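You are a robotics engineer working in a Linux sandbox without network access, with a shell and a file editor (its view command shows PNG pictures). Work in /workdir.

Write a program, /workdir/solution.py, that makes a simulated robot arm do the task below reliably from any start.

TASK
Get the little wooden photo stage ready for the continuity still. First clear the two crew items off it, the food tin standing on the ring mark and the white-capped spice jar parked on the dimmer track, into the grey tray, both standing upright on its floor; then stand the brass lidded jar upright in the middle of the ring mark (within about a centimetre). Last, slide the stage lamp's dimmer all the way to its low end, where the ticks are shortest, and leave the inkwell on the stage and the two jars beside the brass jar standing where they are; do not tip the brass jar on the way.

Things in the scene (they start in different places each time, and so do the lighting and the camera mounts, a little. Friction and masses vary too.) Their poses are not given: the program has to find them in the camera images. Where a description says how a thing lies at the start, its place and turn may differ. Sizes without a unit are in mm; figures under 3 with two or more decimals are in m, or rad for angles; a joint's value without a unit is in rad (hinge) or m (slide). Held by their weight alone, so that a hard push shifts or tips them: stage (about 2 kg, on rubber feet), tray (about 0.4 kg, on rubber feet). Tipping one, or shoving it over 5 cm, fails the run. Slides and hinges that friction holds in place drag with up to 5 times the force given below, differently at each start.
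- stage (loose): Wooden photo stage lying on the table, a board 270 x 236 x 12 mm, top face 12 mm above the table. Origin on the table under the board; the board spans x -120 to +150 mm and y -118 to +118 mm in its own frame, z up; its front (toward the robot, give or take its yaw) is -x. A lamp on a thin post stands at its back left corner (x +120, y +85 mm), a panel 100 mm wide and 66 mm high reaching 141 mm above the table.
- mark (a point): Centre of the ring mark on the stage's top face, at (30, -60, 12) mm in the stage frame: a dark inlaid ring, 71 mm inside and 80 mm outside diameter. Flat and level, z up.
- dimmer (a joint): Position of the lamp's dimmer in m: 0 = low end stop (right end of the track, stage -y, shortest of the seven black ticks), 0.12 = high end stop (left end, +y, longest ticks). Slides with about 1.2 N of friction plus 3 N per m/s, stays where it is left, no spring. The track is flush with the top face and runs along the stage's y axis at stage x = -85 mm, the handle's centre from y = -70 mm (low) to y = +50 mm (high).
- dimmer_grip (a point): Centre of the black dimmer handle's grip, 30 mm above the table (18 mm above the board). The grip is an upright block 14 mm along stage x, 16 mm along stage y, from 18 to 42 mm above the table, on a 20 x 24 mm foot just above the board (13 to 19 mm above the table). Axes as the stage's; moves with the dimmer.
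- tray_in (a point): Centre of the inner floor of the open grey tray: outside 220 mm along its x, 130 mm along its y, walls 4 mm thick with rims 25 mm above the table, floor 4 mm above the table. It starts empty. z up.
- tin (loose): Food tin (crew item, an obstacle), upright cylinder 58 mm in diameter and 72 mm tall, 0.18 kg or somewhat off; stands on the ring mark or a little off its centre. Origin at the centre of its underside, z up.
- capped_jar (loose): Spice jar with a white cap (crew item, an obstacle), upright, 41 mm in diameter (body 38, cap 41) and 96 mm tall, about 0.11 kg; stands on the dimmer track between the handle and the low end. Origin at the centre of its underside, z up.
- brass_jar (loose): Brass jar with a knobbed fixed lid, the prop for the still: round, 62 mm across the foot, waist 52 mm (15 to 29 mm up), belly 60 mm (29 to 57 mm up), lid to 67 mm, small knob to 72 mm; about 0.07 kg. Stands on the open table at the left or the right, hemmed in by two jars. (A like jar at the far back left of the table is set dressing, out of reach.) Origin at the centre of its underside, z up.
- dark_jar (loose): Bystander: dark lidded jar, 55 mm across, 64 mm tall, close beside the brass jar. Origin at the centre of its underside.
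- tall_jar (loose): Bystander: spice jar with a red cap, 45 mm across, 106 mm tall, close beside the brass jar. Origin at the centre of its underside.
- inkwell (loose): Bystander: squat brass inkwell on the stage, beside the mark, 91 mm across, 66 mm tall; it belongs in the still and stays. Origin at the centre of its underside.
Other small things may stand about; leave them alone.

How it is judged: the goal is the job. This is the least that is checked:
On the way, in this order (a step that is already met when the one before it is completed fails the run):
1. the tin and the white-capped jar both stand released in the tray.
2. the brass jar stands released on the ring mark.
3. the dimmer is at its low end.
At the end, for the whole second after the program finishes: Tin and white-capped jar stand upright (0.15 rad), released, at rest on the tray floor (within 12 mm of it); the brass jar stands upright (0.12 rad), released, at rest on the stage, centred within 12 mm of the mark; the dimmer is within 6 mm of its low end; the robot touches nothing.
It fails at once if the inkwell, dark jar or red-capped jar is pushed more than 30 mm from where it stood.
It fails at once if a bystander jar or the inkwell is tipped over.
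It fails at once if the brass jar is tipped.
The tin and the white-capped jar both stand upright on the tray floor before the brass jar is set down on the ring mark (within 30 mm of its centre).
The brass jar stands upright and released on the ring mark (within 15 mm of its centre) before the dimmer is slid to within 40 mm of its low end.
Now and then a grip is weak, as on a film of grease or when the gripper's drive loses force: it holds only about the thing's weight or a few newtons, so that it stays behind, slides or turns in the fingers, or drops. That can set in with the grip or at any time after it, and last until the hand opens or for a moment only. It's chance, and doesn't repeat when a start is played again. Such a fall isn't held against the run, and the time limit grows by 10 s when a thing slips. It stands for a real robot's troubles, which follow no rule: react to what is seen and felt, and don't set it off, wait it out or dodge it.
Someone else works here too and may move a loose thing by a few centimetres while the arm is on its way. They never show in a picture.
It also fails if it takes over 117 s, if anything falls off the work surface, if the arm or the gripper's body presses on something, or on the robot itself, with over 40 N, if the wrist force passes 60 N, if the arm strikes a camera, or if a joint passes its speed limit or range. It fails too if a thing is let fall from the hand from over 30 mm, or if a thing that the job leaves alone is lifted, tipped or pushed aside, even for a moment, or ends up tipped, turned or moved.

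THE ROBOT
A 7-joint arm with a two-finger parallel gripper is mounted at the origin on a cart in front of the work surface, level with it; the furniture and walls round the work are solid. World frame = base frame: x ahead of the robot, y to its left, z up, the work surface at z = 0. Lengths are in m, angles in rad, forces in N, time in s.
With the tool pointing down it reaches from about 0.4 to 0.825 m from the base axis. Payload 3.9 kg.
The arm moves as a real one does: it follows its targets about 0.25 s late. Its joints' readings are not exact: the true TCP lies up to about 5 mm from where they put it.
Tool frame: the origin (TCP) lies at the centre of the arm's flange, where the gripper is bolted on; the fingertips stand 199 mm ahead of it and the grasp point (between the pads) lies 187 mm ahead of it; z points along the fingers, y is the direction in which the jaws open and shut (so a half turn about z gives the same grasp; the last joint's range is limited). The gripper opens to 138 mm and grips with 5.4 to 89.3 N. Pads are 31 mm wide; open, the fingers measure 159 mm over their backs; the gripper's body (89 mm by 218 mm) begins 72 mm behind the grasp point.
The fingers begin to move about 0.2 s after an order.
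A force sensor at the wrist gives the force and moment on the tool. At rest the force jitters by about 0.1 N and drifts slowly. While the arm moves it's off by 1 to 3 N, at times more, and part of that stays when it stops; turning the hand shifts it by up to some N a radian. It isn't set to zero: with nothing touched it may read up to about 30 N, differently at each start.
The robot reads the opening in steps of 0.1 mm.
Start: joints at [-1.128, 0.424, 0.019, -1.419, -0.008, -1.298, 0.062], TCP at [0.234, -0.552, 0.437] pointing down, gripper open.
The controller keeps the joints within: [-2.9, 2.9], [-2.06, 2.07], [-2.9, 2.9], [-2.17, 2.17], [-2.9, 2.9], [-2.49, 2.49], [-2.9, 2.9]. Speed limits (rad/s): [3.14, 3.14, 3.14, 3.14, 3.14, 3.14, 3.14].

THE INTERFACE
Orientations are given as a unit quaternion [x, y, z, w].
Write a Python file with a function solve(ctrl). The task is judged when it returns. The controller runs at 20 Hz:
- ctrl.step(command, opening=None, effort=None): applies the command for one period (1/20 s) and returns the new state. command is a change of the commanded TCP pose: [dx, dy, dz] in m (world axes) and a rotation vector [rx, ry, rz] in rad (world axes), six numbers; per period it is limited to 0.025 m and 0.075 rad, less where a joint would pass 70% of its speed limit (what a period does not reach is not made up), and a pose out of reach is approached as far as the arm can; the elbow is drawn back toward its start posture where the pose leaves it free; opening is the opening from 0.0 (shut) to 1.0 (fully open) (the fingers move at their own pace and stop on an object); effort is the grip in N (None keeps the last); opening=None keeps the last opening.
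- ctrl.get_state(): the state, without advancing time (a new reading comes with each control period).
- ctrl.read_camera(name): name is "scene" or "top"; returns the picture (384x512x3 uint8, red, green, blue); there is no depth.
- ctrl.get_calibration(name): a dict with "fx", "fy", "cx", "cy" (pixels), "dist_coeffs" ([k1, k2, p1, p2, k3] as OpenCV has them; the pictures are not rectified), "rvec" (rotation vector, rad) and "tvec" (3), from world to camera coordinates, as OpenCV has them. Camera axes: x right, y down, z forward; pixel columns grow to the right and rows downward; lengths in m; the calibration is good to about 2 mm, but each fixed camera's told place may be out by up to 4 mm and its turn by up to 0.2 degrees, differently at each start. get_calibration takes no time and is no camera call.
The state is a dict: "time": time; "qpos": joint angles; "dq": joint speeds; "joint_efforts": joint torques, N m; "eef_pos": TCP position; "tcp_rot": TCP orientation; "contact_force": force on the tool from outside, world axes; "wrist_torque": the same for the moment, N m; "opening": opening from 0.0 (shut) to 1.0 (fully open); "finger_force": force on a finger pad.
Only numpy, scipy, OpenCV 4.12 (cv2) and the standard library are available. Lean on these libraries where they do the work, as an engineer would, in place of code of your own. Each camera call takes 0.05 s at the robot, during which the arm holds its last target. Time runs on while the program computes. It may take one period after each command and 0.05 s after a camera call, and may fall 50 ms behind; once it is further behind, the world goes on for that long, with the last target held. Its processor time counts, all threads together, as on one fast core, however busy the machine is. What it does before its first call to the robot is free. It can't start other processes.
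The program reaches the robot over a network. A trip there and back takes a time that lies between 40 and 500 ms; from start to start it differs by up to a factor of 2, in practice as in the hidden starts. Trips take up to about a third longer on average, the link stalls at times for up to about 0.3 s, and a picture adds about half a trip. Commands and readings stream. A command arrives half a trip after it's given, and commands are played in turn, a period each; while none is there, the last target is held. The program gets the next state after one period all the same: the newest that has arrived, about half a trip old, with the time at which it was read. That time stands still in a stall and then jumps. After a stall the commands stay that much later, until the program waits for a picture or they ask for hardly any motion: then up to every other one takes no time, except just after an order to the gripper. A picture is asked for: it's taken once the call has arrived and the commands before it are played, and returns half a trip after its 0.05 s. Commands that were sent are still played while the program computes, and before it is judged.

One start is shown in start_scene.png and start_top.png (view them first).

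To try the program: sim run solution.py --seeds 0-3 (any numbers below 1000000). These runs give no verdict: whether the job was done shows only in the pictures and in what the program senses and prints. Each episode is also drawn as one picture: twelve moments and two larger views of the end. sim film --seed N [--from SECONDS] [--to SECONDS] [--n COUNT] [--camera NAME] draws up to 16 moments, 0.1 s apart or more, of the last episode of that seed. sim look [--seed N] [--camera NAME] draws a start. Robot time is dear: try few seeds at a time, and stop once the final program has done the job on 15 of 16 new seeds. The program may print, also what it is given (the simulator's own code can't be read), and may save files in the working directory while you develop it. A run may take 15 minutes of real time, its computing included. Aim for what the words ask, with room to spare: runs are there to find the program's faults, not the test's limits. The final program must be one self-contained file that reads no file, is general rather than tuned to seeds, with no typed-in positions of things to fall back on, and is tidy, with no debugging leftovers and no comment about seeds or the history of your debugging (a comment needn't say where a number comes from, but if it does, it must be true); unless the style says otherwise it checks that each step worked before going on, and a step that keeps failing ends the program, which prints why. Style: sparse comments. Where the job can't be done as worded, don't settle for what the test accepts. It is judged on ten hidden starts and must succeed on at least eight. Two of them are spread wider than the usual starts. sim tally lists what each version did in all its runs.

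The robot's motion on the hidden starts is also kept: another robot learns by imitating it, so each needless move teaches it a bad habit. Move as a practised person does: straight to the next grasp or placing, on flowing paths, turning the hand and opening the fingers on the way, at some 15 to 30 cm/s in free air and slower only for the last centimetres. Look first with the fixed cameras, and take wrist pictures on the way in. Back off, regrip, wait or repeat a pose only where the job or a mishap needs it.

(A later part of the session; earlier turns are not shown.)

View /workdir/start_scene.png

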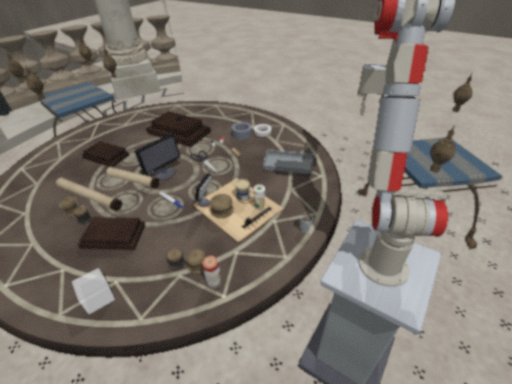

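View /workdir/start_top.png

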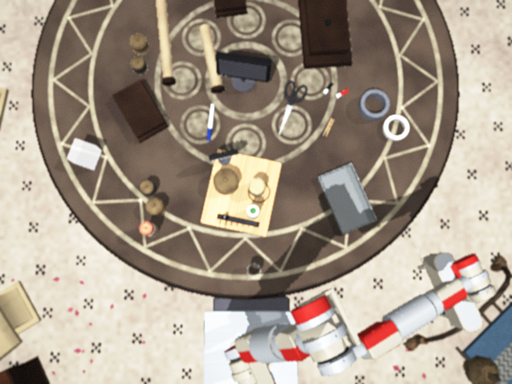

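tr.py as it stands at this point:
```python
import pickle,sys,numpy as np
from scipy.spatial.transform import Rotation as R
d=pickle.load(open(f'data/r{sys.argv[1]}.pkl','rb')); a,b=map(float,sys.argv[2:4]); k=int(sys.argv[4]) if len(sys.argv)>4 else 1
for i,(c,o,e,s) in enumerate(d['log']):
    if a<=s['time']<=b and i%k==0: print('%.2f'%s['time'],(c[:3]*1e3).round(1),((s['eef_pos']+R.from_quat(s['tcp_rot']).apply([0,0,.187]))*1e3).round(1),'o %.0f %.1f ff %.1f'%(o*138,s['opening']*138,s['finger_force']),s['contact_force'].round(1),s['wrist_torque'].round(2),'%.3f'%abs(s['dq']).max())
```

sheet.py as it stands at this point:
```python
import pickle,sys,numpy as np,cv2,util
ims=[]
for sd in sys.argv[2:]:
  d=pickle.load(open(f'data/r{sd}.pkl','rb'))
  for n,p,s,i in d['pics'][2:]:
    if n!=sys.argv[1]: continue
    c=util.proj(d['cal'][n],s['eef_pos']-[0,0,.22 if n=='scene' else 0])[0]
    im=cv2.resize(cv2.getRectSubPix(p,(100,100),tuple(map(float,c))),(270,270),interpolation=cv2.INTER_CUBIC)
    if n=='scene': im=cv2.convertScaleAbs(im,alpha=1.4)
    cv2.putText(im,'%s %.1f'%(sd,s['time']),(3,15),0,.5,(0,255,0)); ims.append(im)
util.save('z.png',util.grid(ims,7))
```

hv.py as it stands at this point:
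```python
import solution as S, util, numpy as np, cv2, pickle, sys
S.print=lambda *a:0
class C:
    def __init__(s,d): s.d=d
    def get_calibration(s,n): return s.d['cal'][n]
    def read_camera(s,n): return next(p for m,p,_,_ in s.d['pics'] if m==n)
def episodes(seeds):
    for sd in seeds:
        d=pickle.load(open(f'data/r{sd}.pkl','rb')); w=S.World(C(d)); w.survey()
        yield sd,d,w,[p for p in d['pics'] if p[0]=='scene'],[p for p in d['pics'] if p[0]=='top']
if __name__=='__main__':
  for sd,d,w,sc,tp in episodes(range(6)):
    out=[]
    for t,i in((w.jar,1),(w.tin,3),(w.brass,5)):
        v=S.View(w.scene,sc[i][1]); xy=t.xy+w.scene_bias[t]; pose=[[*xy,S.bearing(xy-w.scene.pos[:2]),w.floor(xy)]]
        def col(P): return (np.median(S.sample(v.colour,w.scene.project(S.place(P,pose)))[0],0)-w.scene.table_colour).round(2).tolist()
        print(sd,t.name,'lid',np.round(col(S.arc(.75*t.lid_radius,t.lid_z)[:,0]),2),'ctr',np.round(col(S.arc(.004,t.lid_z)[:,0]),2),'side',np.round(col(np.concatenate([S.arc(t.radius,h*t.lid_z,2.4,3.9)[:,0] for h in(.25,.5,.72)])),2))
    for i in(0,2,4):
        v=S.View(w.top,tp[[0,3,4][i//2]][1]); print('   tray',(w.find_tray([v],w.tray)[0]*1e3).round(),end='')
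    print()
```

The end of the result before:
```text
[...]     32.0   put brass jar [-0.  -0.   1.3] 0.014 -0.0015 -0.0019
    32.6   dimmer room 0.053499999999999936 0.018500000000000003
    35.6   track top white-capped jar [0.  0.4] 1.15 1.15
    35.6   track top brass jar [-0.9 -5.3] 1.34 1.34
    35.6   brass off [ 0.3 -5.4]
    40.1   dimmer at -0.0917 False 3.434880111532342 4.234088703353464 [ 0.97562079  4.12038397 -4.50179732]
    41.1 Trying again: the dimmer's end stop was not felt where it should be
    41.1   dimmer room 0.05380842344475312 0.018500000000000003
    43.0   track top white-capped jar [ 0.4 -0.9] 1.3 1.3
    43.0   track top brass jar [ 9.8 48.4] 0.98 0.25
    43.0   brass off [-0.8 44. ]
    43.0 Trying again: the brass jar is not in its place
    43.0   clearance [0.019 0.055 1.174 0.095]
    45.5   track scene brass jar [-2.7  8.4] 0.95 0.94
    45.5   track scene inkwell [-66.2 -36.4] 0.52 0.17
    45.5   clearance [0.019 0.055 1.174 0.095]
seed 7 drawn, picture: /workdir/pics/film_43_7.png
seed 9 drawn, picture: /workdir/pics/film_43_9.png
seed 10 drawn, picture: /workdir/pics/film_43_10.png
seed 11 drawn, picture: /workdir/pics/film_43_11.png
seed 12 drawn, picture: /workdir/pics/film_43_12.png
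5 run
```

```bash
cd /workdir; grep "support stage" run.log | sed -n '1,5p;19,40p'; python3 tr.py 12 37 41 3; sim film --seed 12 --from 37 --to 47 --n 12; python3 sheet.py top 12 7
```

View /workdir/pics/z.png

```text
    5.1   support stage [-0.6  0.   0. ] 0.24
    17.1   support stage [ 0.  -0.6  4.4] 0.27
    34.0   support stage [0.6 0.  0. ] 0.27
    38.5   support stage [ 0.  -0.6  4.4] 0.32
    45.9   support stage [ -8.9 -19.4  62.2] 0.32
    14.3   support stage [0.  0.  8.9] 0.29
    31.1   support stage [0.  0.6 8.9] 0.29
    35.5   support stage [-0.6 -1.1  4.4] 0.28
    43.0   support stage [-9.4 36.7  8.9] 0.14
    45.5   support stage [-47.8  13.9 -48.9] 0.07
37.04 [-1.5 -6.8  0. ] [485.3 218.   38.7] o 0 0.4 ff 0.0 [ 5.2 18.  -4. ] [-0.9   0.33  0.19] 0.067
37.19 [-1.5 -6.8  0. ] [485.  215.5  37.7] o 0 0.4 ff 0.0 [ 5.8 18.4 -3.8] [-0.85  0.32  0.18] 0.106
37.33 [-1.5 -6.8  0. ] [481.1 207.1  34.5] o 0 0.4 ff 0.0 [ 6.7 18.  -4.7] [-0.82  0.3   0.18] 0.182
37.48 [-1.4 -6.3  0. ] [478.2 195.2  34.6] o 0 0.4 ff 2.7 [ 7.3 25.  -9.7] [0.41 0.06 0.2 ] 0.406
37.63 [-0.9 -4.1  0. ] [473.9 175.7  35.2] o 0 0.4 ff 2.6 [ 5.6 23.6 -9.4] [0.24 0.2  0.21] 0.274
37.79 [-0.5 -2.2  0. ] [469.5 154.5  35.4] o 0 0.4 ff 2.6 [ 6.  22.1 -9.4] [0.21 0.15 0.22] 0.285
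37.92 [-0.4 -1.6  0. ] [465.6 136.4  35.6] o 0 0.4 ff 2.5 [  6.5  22.2 -11.1] [0.2  0.14 0.23] 0.283
38.09 [-0.2 -0.9  0. ] [461.1 115.3  36.2] o 0 0.4 ff 2.4 [ 5.4 22.6 -9.1] [0.12 0.17 0.23] 0.221
38.23 [-0.1 -0.6  0. ] [458.7 101.9  37.1] o 0 0.4 ff 2.4 [ 5.8 22.1 -9.5] [0.14 0.17 0.23] 0.165
38.34 [-0.1 -0.6  0. ] [457.5  95.2  37.5] o 0 0.4 ff 2.5 [ 6.5 23.2 -9. ] [0.17 0.15 0.23] 0.135
38.54 [-0.1 -0.6  0. ] [455.8  87.2  37.8] o 0 0.4 ff 2.5 [ 6.5 22.5 -9.5] [0.15 0.14 0.23] 0.086
38.68 [-0.1 -0.6  0. ] [455.1  84.   37.9] o 0 0.4 ff 2.4 [ 6.4 22.7 -9.6] [0.15 0.09 0.23] 0.062
38.84 [-0.1 -0.6  0. ] [454.5  81.3  37.9] o 0 0.4 ff 2.5 [ 6.  22.2 -9.5] [0.21 0.11 0.25] 0.055
38.98 [-0.1 -0.6  0. ] [454.1  79.2  37.8] o 0 0.4 ff 2.5 [ 6.3 22.5 -9.1] [0.23 0.14 0.24] 0.051
39.14 [-0.1 -0.6  0. ] [453.7  76.8  37.8] o 0 0.4 ff 2.5 [ 6.3 22.8 -9.1] [0.21 0.15 0.23] 0.049
39.28 [-0.1 -0.6  0. ] [453.3  74.8  37.8] o 0 0.4 ff 2.5 [ 6.3 22.4 -9. ] [0.23 0.14 0.24] 0.047
39.44 [-0.1 -0.6  0. ] [453.   72.9  37.9] o 0 0.4 ff 2.5 [ 6.3 22.8 -9.3] [0.21 0.11 0.23] 0.047
39.58 [-0.1 -0.6  0. ] [452.6  71.2  37.9] o 0 0.4 ff 2.5 [ 6.6 22.7 -9.8] [0.21 0.11 0.25] 0.047
39.73 [-0.1 -0.5  0. ] [452.2  69.5  37.9] o 0 0.4 ff 2.5 [ 6.3 22.8 -9.4] [0.19 0.11 0.24] 0.044
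39.89 [-0.  -0.2  0. ] [451.8  67.6  37.9] o 0 0.4 ff 2.5 [  6.5  22.7 -10. ] [0.16 0.08 0.23] 0.045
40.03 [-0. -0.  0.] [451.5  66.1  37.9] o 0 0.4 ff 2.5 [  6.5  22.6 -10. ] [0.21 0.07 0.24] 0.041
40.17 [0.1 0.3 0.4] [451.1  64.6  37.9] o 0 0.4 ff 2.5 [ 6.3 22.8 -9.7] [0.19 0.05 0.24] 0.036
40.33 [0.4 1.6 2.6] [450.8  63.   37.9] o 0 0.4 ff 2.5 [ 6.2 22.4 -9.8] [0.2  0.07 0.23] 0.030
40.49 [0.5 2.1 6.3] [450.7  62.5  38.1] o 0 0.4 ff 2.5 [ 6.6 22.3 -9.3] [0.18 0.02 0.24] 0.022
40.64 [0.2 0.9 8.3] [450.6  62.5  38.2] o 0 0.4 ff 2.4 [ 7.1 22.  -9.2] [ 0.13 -0.08  0.25] 0.023
40.77 [0.  0.1 5.1] [449.9  62.8  39.4] o 0 0.4 ff 1.7 [ 7.5 20.2 -7.7] [-0.25 -0.15  0.24] 0.074
40.93 [0.  0.  1.2] [446.1  64.7  47.3] o 0 0.4 ff 0.0 [ 4.5 17.5 -5.4] [-0.91  0.34  0.22] 0.321
picture: /workdir/pics/part_2_12.png
```

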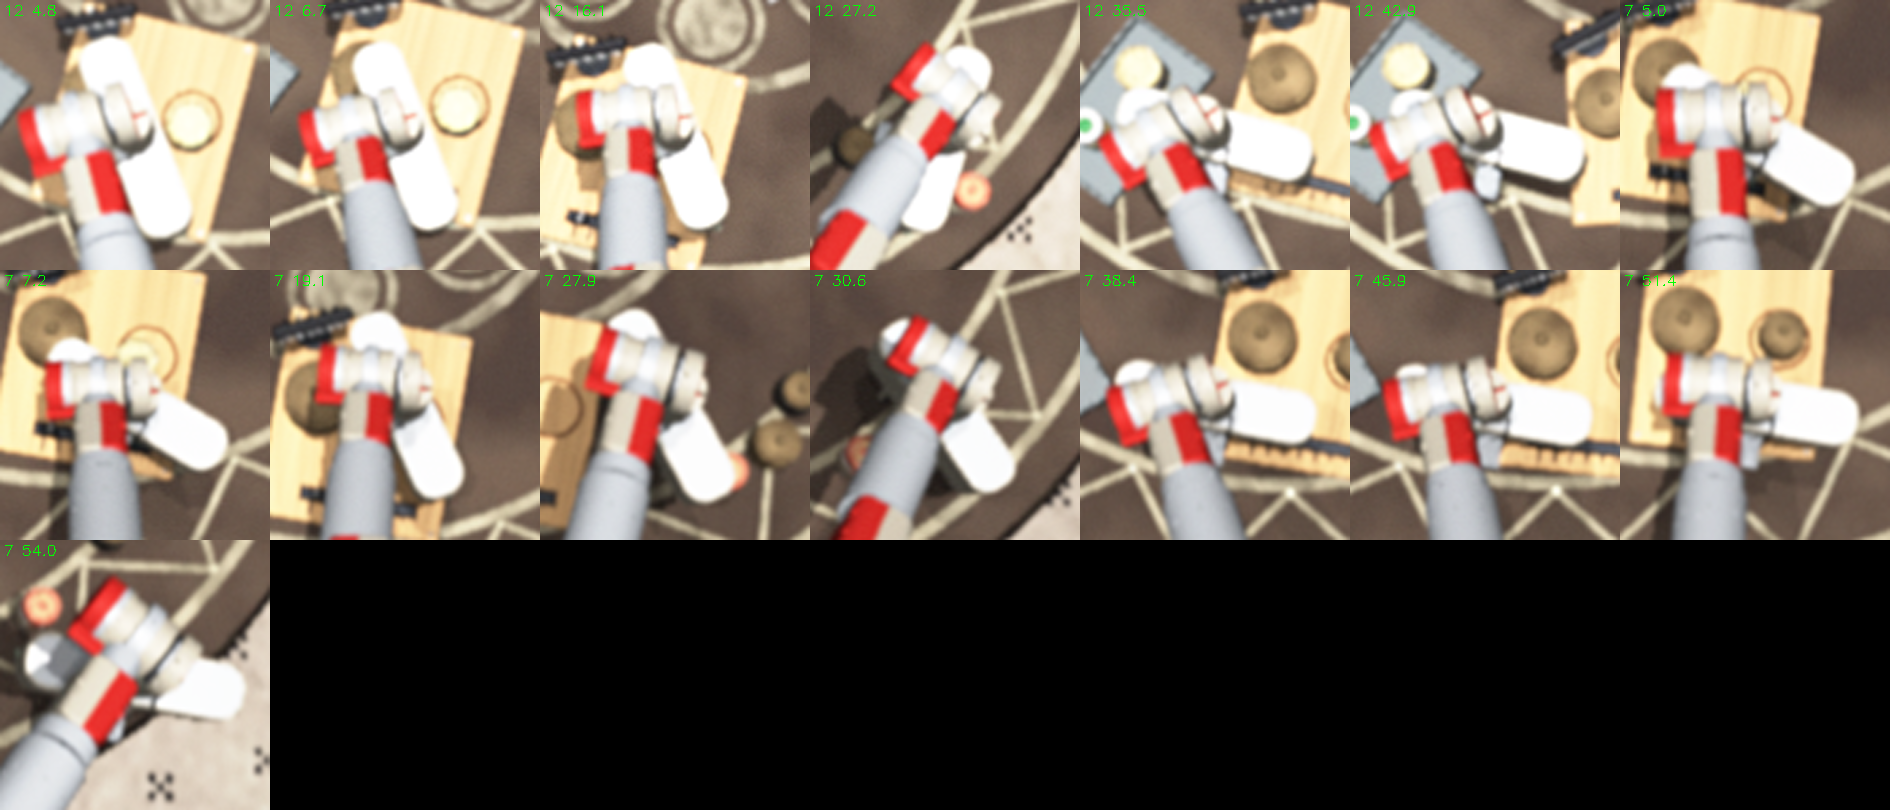

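```bash
cd /workdir; cat > hov.py <<'E'
from hv import *
from scipy.spatial.transform import Rotation as R
ims=[]
for sd,d,w,sc,tp in episodes((11,12,9,10)):
    for n,p,s,i in tp[1:5]:
        v=S.View(w.top,p); tcp=s['eef_pos']; yaw=S.bearing(R.from_quat(s['tcp_rot']).apply((1,0,0)))
        pose,val=S.search(lambda q:v.outline(S.HAND_EDGES,q+(0,0,0,tcp[2])),(*tcp[:2],yaw),(.018,.018,0),(.002,.002,1))
        im=cv2.remap(p,*w.top.maps,cv2.INTER_CUBIC); c=w.top.project(tcp); h=92;k=2.5
        im=cv2.resize(cv2.getRectSubPix(im,(2*h,2*h),tuple(map(float,c))),None,fx=k,fy=k,interpolation=cv2.INTER_CUBIC)
        for q in (w.top.project(S.place(S.HAND_EDGES[:,0],[[*pose,tcp[2]]]))[0]-c+h)*k-.5: cv2.circle(im,tuple(np.round(q).astype(int)),1,(0,0,255),-1)
        cv2.putText(im,f'{sd} {s["time"]:.0f} {((tcp[:2]-pose[:2])*1e3).round(1)} {val:.2f} yaw {yaw:.1f}',(3,15),0,.5,(0,255,0)); ims.append(im)
util.save('z.png',util.grid(ims,4))
E
python3 hov.py; python3 tr.py 11 24.8 26.4 2; python3 tr.py 11 30.6 32.3 2
```

View /workdir/pics/z.png

```text
24.80 [ 0.   0.  -4.9] [452.  364.8 107.2] o 95 95.0 ff 0.0 [-11.3   5.7  -7.6] [ 0.04  0.02 -0.07] 0.213
24.92 [ 0.   0.  -3.3] [452.2 365.   92.5] o 95 95.0 ff 0.0 [-10.6   6.4  -7.7] [ 0.07  0.01 -0.06] 0.290
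25.01 [ 0.   0.  -1.6] [452.1 365.   80.7] o 95 95.0 ff 0.0 [-11.9   5.8  -8.2] [ 0.05  0.01 -0.06] 0.267
25.11 [ 0.   0.  -0.4] [452.  364.9  68.7] o 95 95.0 ff 0.0 [-10.9   5.8  -9.1] [ 0.05  0.   -0.06] 0.235
25.21 [0. 0. 0.] [452.  364.8  58.9] o 95 95.0 ff 0.0 [-11.    6.3  -8.1] [ 0.03  0.   -0.06] 0.180
25.31 [0. 0. 0.] [451.9 364.8  51.7] o 0 95.0 ff 0.0 [-11.4   5.7  -8.1] [ 0.06  0.01 -0.06] 0.121
25.42 [0. 0. 0.] [452.  364.8  47.1] o 0 95.0 ff 0.0 [-11.    6.3  -8.5] [ 0.05  0.01 -0.05] 0.067
25.87 [0.  0.  0.2] [452.  364.8  43.3] o 0 56.6 ff 15.8 [-10.8   6.6  -6.6] [ 0.04  0.01 -0.05] 0.009
25.97 [0.  0.  0.8] [452.  364.8  43.3] o 0 56.6 ff 15.8 [-10.7   6.8  -5.9] [ 0.06  0.02 -0.05] 0.004
26.07 [0.  0.  2.2] [452.  364.8  43.3] o 0 56.6 ff 15.8 [-10.9   6.7  -5.2] [ 0.05  0.06 -0.06] 0.011
26.14 [ 0.  -0.   4.4] [452.  364.8  43.3] o 0 56.6 ff 15.8 [-10.8   6.8  -5.3] [ 0.08  0.02 -0.06] 0.013
26.27 [ 0.  -0.   7.5] [451.9 364.8  43.3] o 0 56.6 ff 15.8 [-10.7   6.6  -5.8] [ 0.08  0.01 -0.05] 0.019
26.37 [ 0.  -0.  10.6] [451.9 364.8  43.3] o 0 56.6 ff 15.8 [-10.8   6.5  -6.1] [ 0.06 -0.   -0.06] 0.020
30.62 [ 0.   0.  -1.7] [ 601.8 -169.4   83.4] o 0 56.6 ff 15.9 [-11.    7.   -9.1] [ 0.04 -0.01 -0.09] 0.159
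30.73 [ 0.   0.  -0.7] [ 601.4 -170.6   74.7] o 0 56.6 ff 15.9 [-11.2   6.2  -8.8] [ 0.05 -0.02 -0.1 ] 0.151
30.84 [-0.   0.  -0.2] [ 601.1 -171.4   67.1] o 0 56.6 ff 15.9 [-11.3   6.3  -8.2] [ 0.04 -0.02 -0.11] 0.126
30.94 [0. 0. 0.] [ 601.  -171.7   61.6] o 0 56.6 ff 15.9 [-11.    6.3  -9.1] [ 0.05 -0.02 -0.1 ] 0.090
31.05 [0. 0. 0.] [ 601.1 -171.6   57.6] o 0 56.6 ff 15.9 [-11.2   6.6  -8.6] [ 0.04 -0.01 -0.1 ] 0.059
31.13 [0. 0. 0.] [ 601.2 -171.4   55.8] o 0 56.6 ff 15.8 [-11.    6.9  -8. ] [ 0.09 -0.02 -0.1 ] 0.032
31.24 [0. 0. 0.] [ 601.3 -171.5   55.7] o 83 56.6 ff 15.7 [-11.6   7.   -3.3] [ 0.08 -0.02 -0.1 ] 0.024
31.33 [0. 0. 0.] [ 601.3 -171.5   55.6] o 83 56.6 ff 15.6 [-12.2   7.1  -0.6] [ 0.12  0.08 -0.09] 0.022
31.45 [0. 0. 0.] [ 601.3 -171.5   55.5] o 83 56.6 ff 15.5 [-12.8   7.6   2.1] [ 0.18  0.18 -0.11] 0.022
31.52 [0. 0. 0.] [ 601.4 -171.5   55.5] o 83 56.6 ff 15.5 [-13.    7.6   3.3] [ 0.17  0.22 -0.11] 0.019
31.63 [0. 0. 0.] [ 602.  -171.2   53.1] o 83 65.9 ff 0.0 [-10.9   6.9  -9.4] [ 0.06 -0.02 -0.1 ] 0.115
31.73 [-0.   0.   0.4] [ 602.1 -171.2   53.4] o 83 80.6 ff 0.0 [-10.7   6.8  -6.4] [ 0.03 -0.01 -0.1 ] 0.032
31.84 [-0.   0.   1.4] [ 602.2 -171.1   53.2] o 83 82.8 ff 0.0 [-11.    6.8  -7. ] [ 0.07 -0.   -0.08] 0.022
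31.94 [-0.   0.   3.2] [ 602.3 -171.2   52.6] o 83 82.9 ff 0.0 [-10.8   6.5  -8.2] [ 0.06 -0.02 -0.09] 0.021
32.03 [-0.   0.   5.7] [ 601.7 -171.1   52.4] o 83 83.1 ff 0.0 [-10.9   6.9  -8.1] [ 0.06 -0.02 -0.09] 0.019
32.14 [-0.1  0.3  8.2] [ 600.9 -171.    52.5] o 0 83.1 ff 0.0 [-10.5   6.2  -7.5] [ 0.04 -0.06 -0.09] 0.028
32.24 [-0.4  1.2  8.4] [ 598.8 -170.4   52.9] o 0 83.1 ff 0.0 [-11.9   6.2  -8.7] [ 0.06  0.   -0.1 ] 0.098
```

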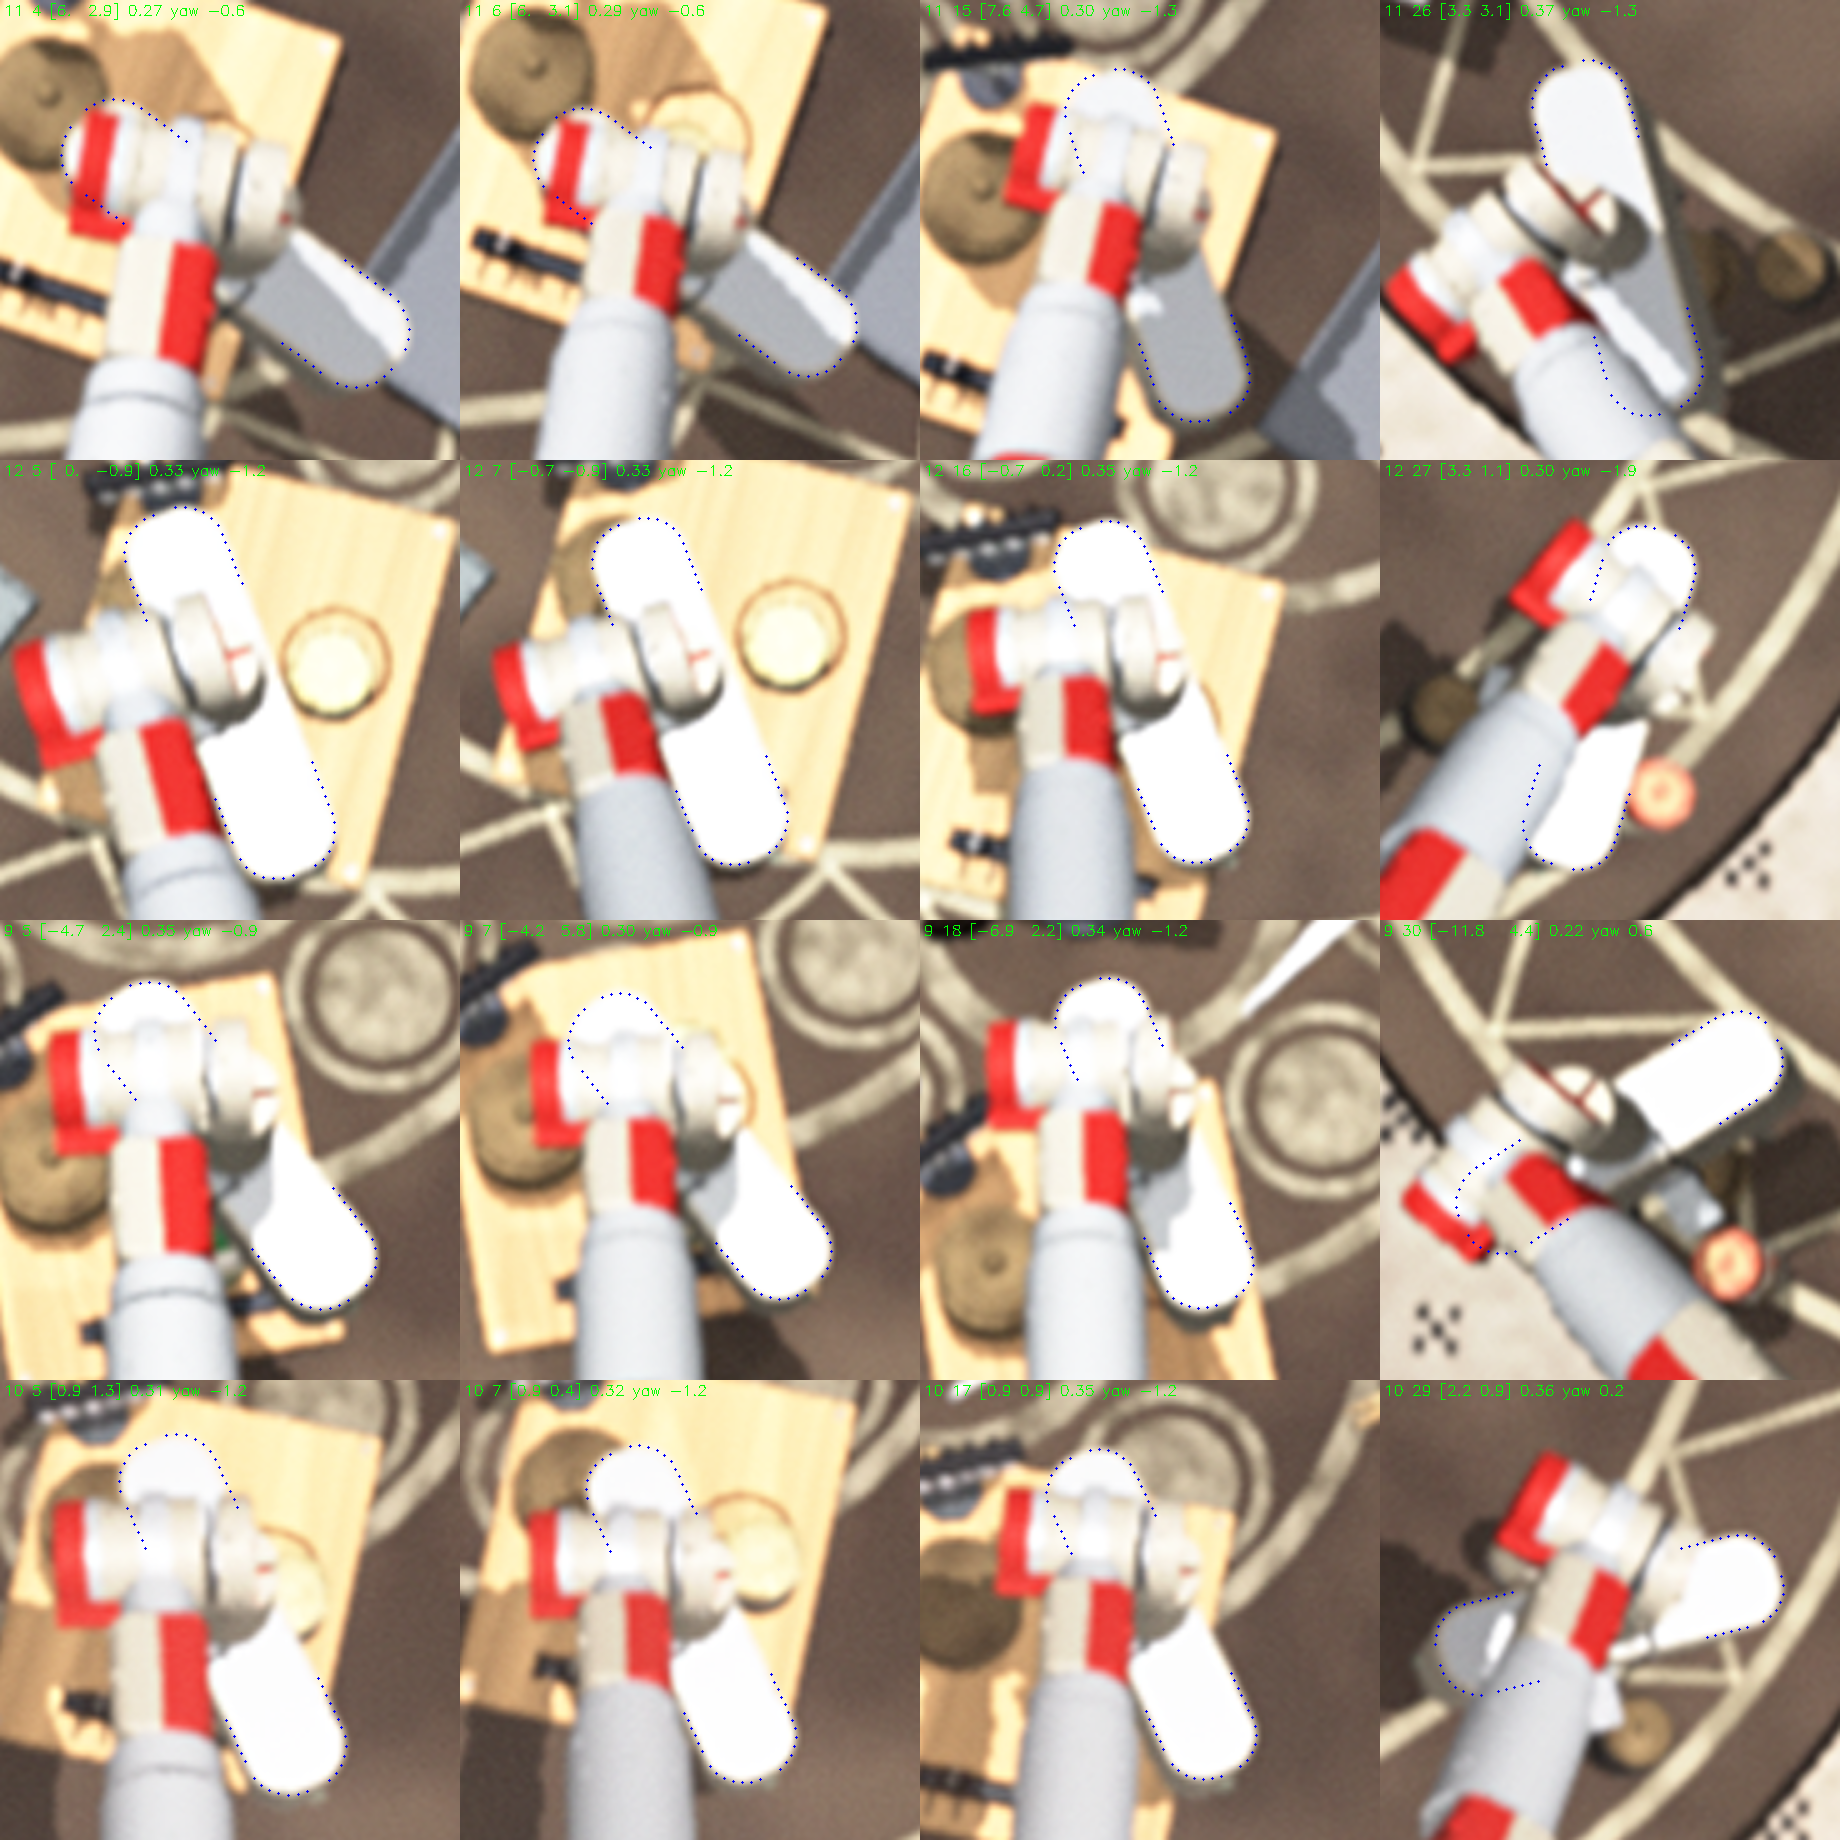

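```bash
cd /workdir; cat > he2.py <<'E'
from hv import *
from scipy.spatial.transform import Rotation as R
data={}
for sd,d,w,sc,tp in episodes((2,3,4,5,6,7,8,9,10,11,12,13)):
    rows=[]
    for j,(n,p,s,i) in enumerate(tp):
        if j>1 and not s['finger_force']>1 and not .03<s['opening']<.62 : continue
        if j>1 and d['log'][i-1][1]!=0: continue
        v=S.View(w.top,p); tcp=s['eef_pos']; yaw=S.bearing(R.from_quat(s['tcp_rot']).apply((1,0,0)))
        pose,val=S.search(lambda q:v.outline(S.HAND_EDGES,q+(0,0,0,tcp[2])),(*tcp[:2],yaw),(.018,.018,0),(.002,.002,1))
        rows.append((*tcp[:2],*(tcp[:2]-pose[:2]),val))
    data[sd]=np.array(rows[:5])
pickle.dump(data,open('data/he.pkl','wb'))
def pred(rows,xy,st,ss,ell):
    A=[];b=[]
    for x,y,ox,oy,v in rows:
        dx,dy=x-xy[0],y-xy[1]; sig=np.hypot(.0002/(v-.08),ell*np.hypot(dx,dy))
        A+=[np.array([1,0,-dy,dx])/sig,np.array([0,1,dx,dy])/sig]; b+=[ox/sig,oy/sig]
    A+=list(np.diag([1/.01,1/.01,1/st,1/ss])); b+=[0]*4
    return np.linalg.lstsq(np.array(A),np.array(b),rcond=None)[0]
for st in(1e-5,.004,.008):
  for ss in(1e-5,.003):
    for ell in(.002,.005):
        e=np.array([r[4,2:4]-pred(r[:4],r[4,:2],st,ss,ell)[:2] for r in data.values() if len(r)>4])*1e3
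        print(st,ss,ell,np.sqrt((e**2).mean(0)).round(2),abs(e).max().round(1))
for sd,r in data.items(): print(sd,(pred(r,(.55,0),.1,.1,.001)*1e3).round(1))
E
python3 he2.py
```

```text
1e-05 1e-05 0.002 [2.98 1.49] 7.0
1e-05 1e-05 0.005 [2.87 1.27] 7.0
1e-05 0.003 0.002 [2.97 1.57] 7.0
1e-05 0.003 0.005 [2.87 1.36] 7.0
0.004 1e-05 0.002 [1.9 1.5] 4.7
0.004 1e-05 0.005 [2.5  1.31] 6.3
0.004 0.003 0.002 [1.89 1.58] 4.6
0.004 0.003 0.005 [2.5  1.39] 6.3
0.008 1e-05 0.002 [1.54 1.56] 3.7
0.008 1e-05 0.005 [2.1 1.4] 5.4
0.008 0.003 0.002 [1.53 1.63] 3.7
0.008 0.003 0.005 [2.1  1.48] 5.4
2 [-4.5  0.8  6.4 -1.3]
3 [-0.1  4.3  3.2 -5.9]
4 [ 3.7  3.6 12.1  1.5]
5 [1.4 2.4 7.3 3.3]
6 [-1.5  4.1  4.  -1.2]
7 [-2.1  1.5  4.2 -1.9]
8 [0.7 4.5 8.2 0.3]
9 [-5.9  2.6  9.3  2.3]
10 [0.3 0.8 5.1 1.5]
11 [5.5 4.  6.9 1. ]
12 [ 0.2 -0.3  8.2  0.7]
13 [-1.4  2.3  4.3 -0.5]
```

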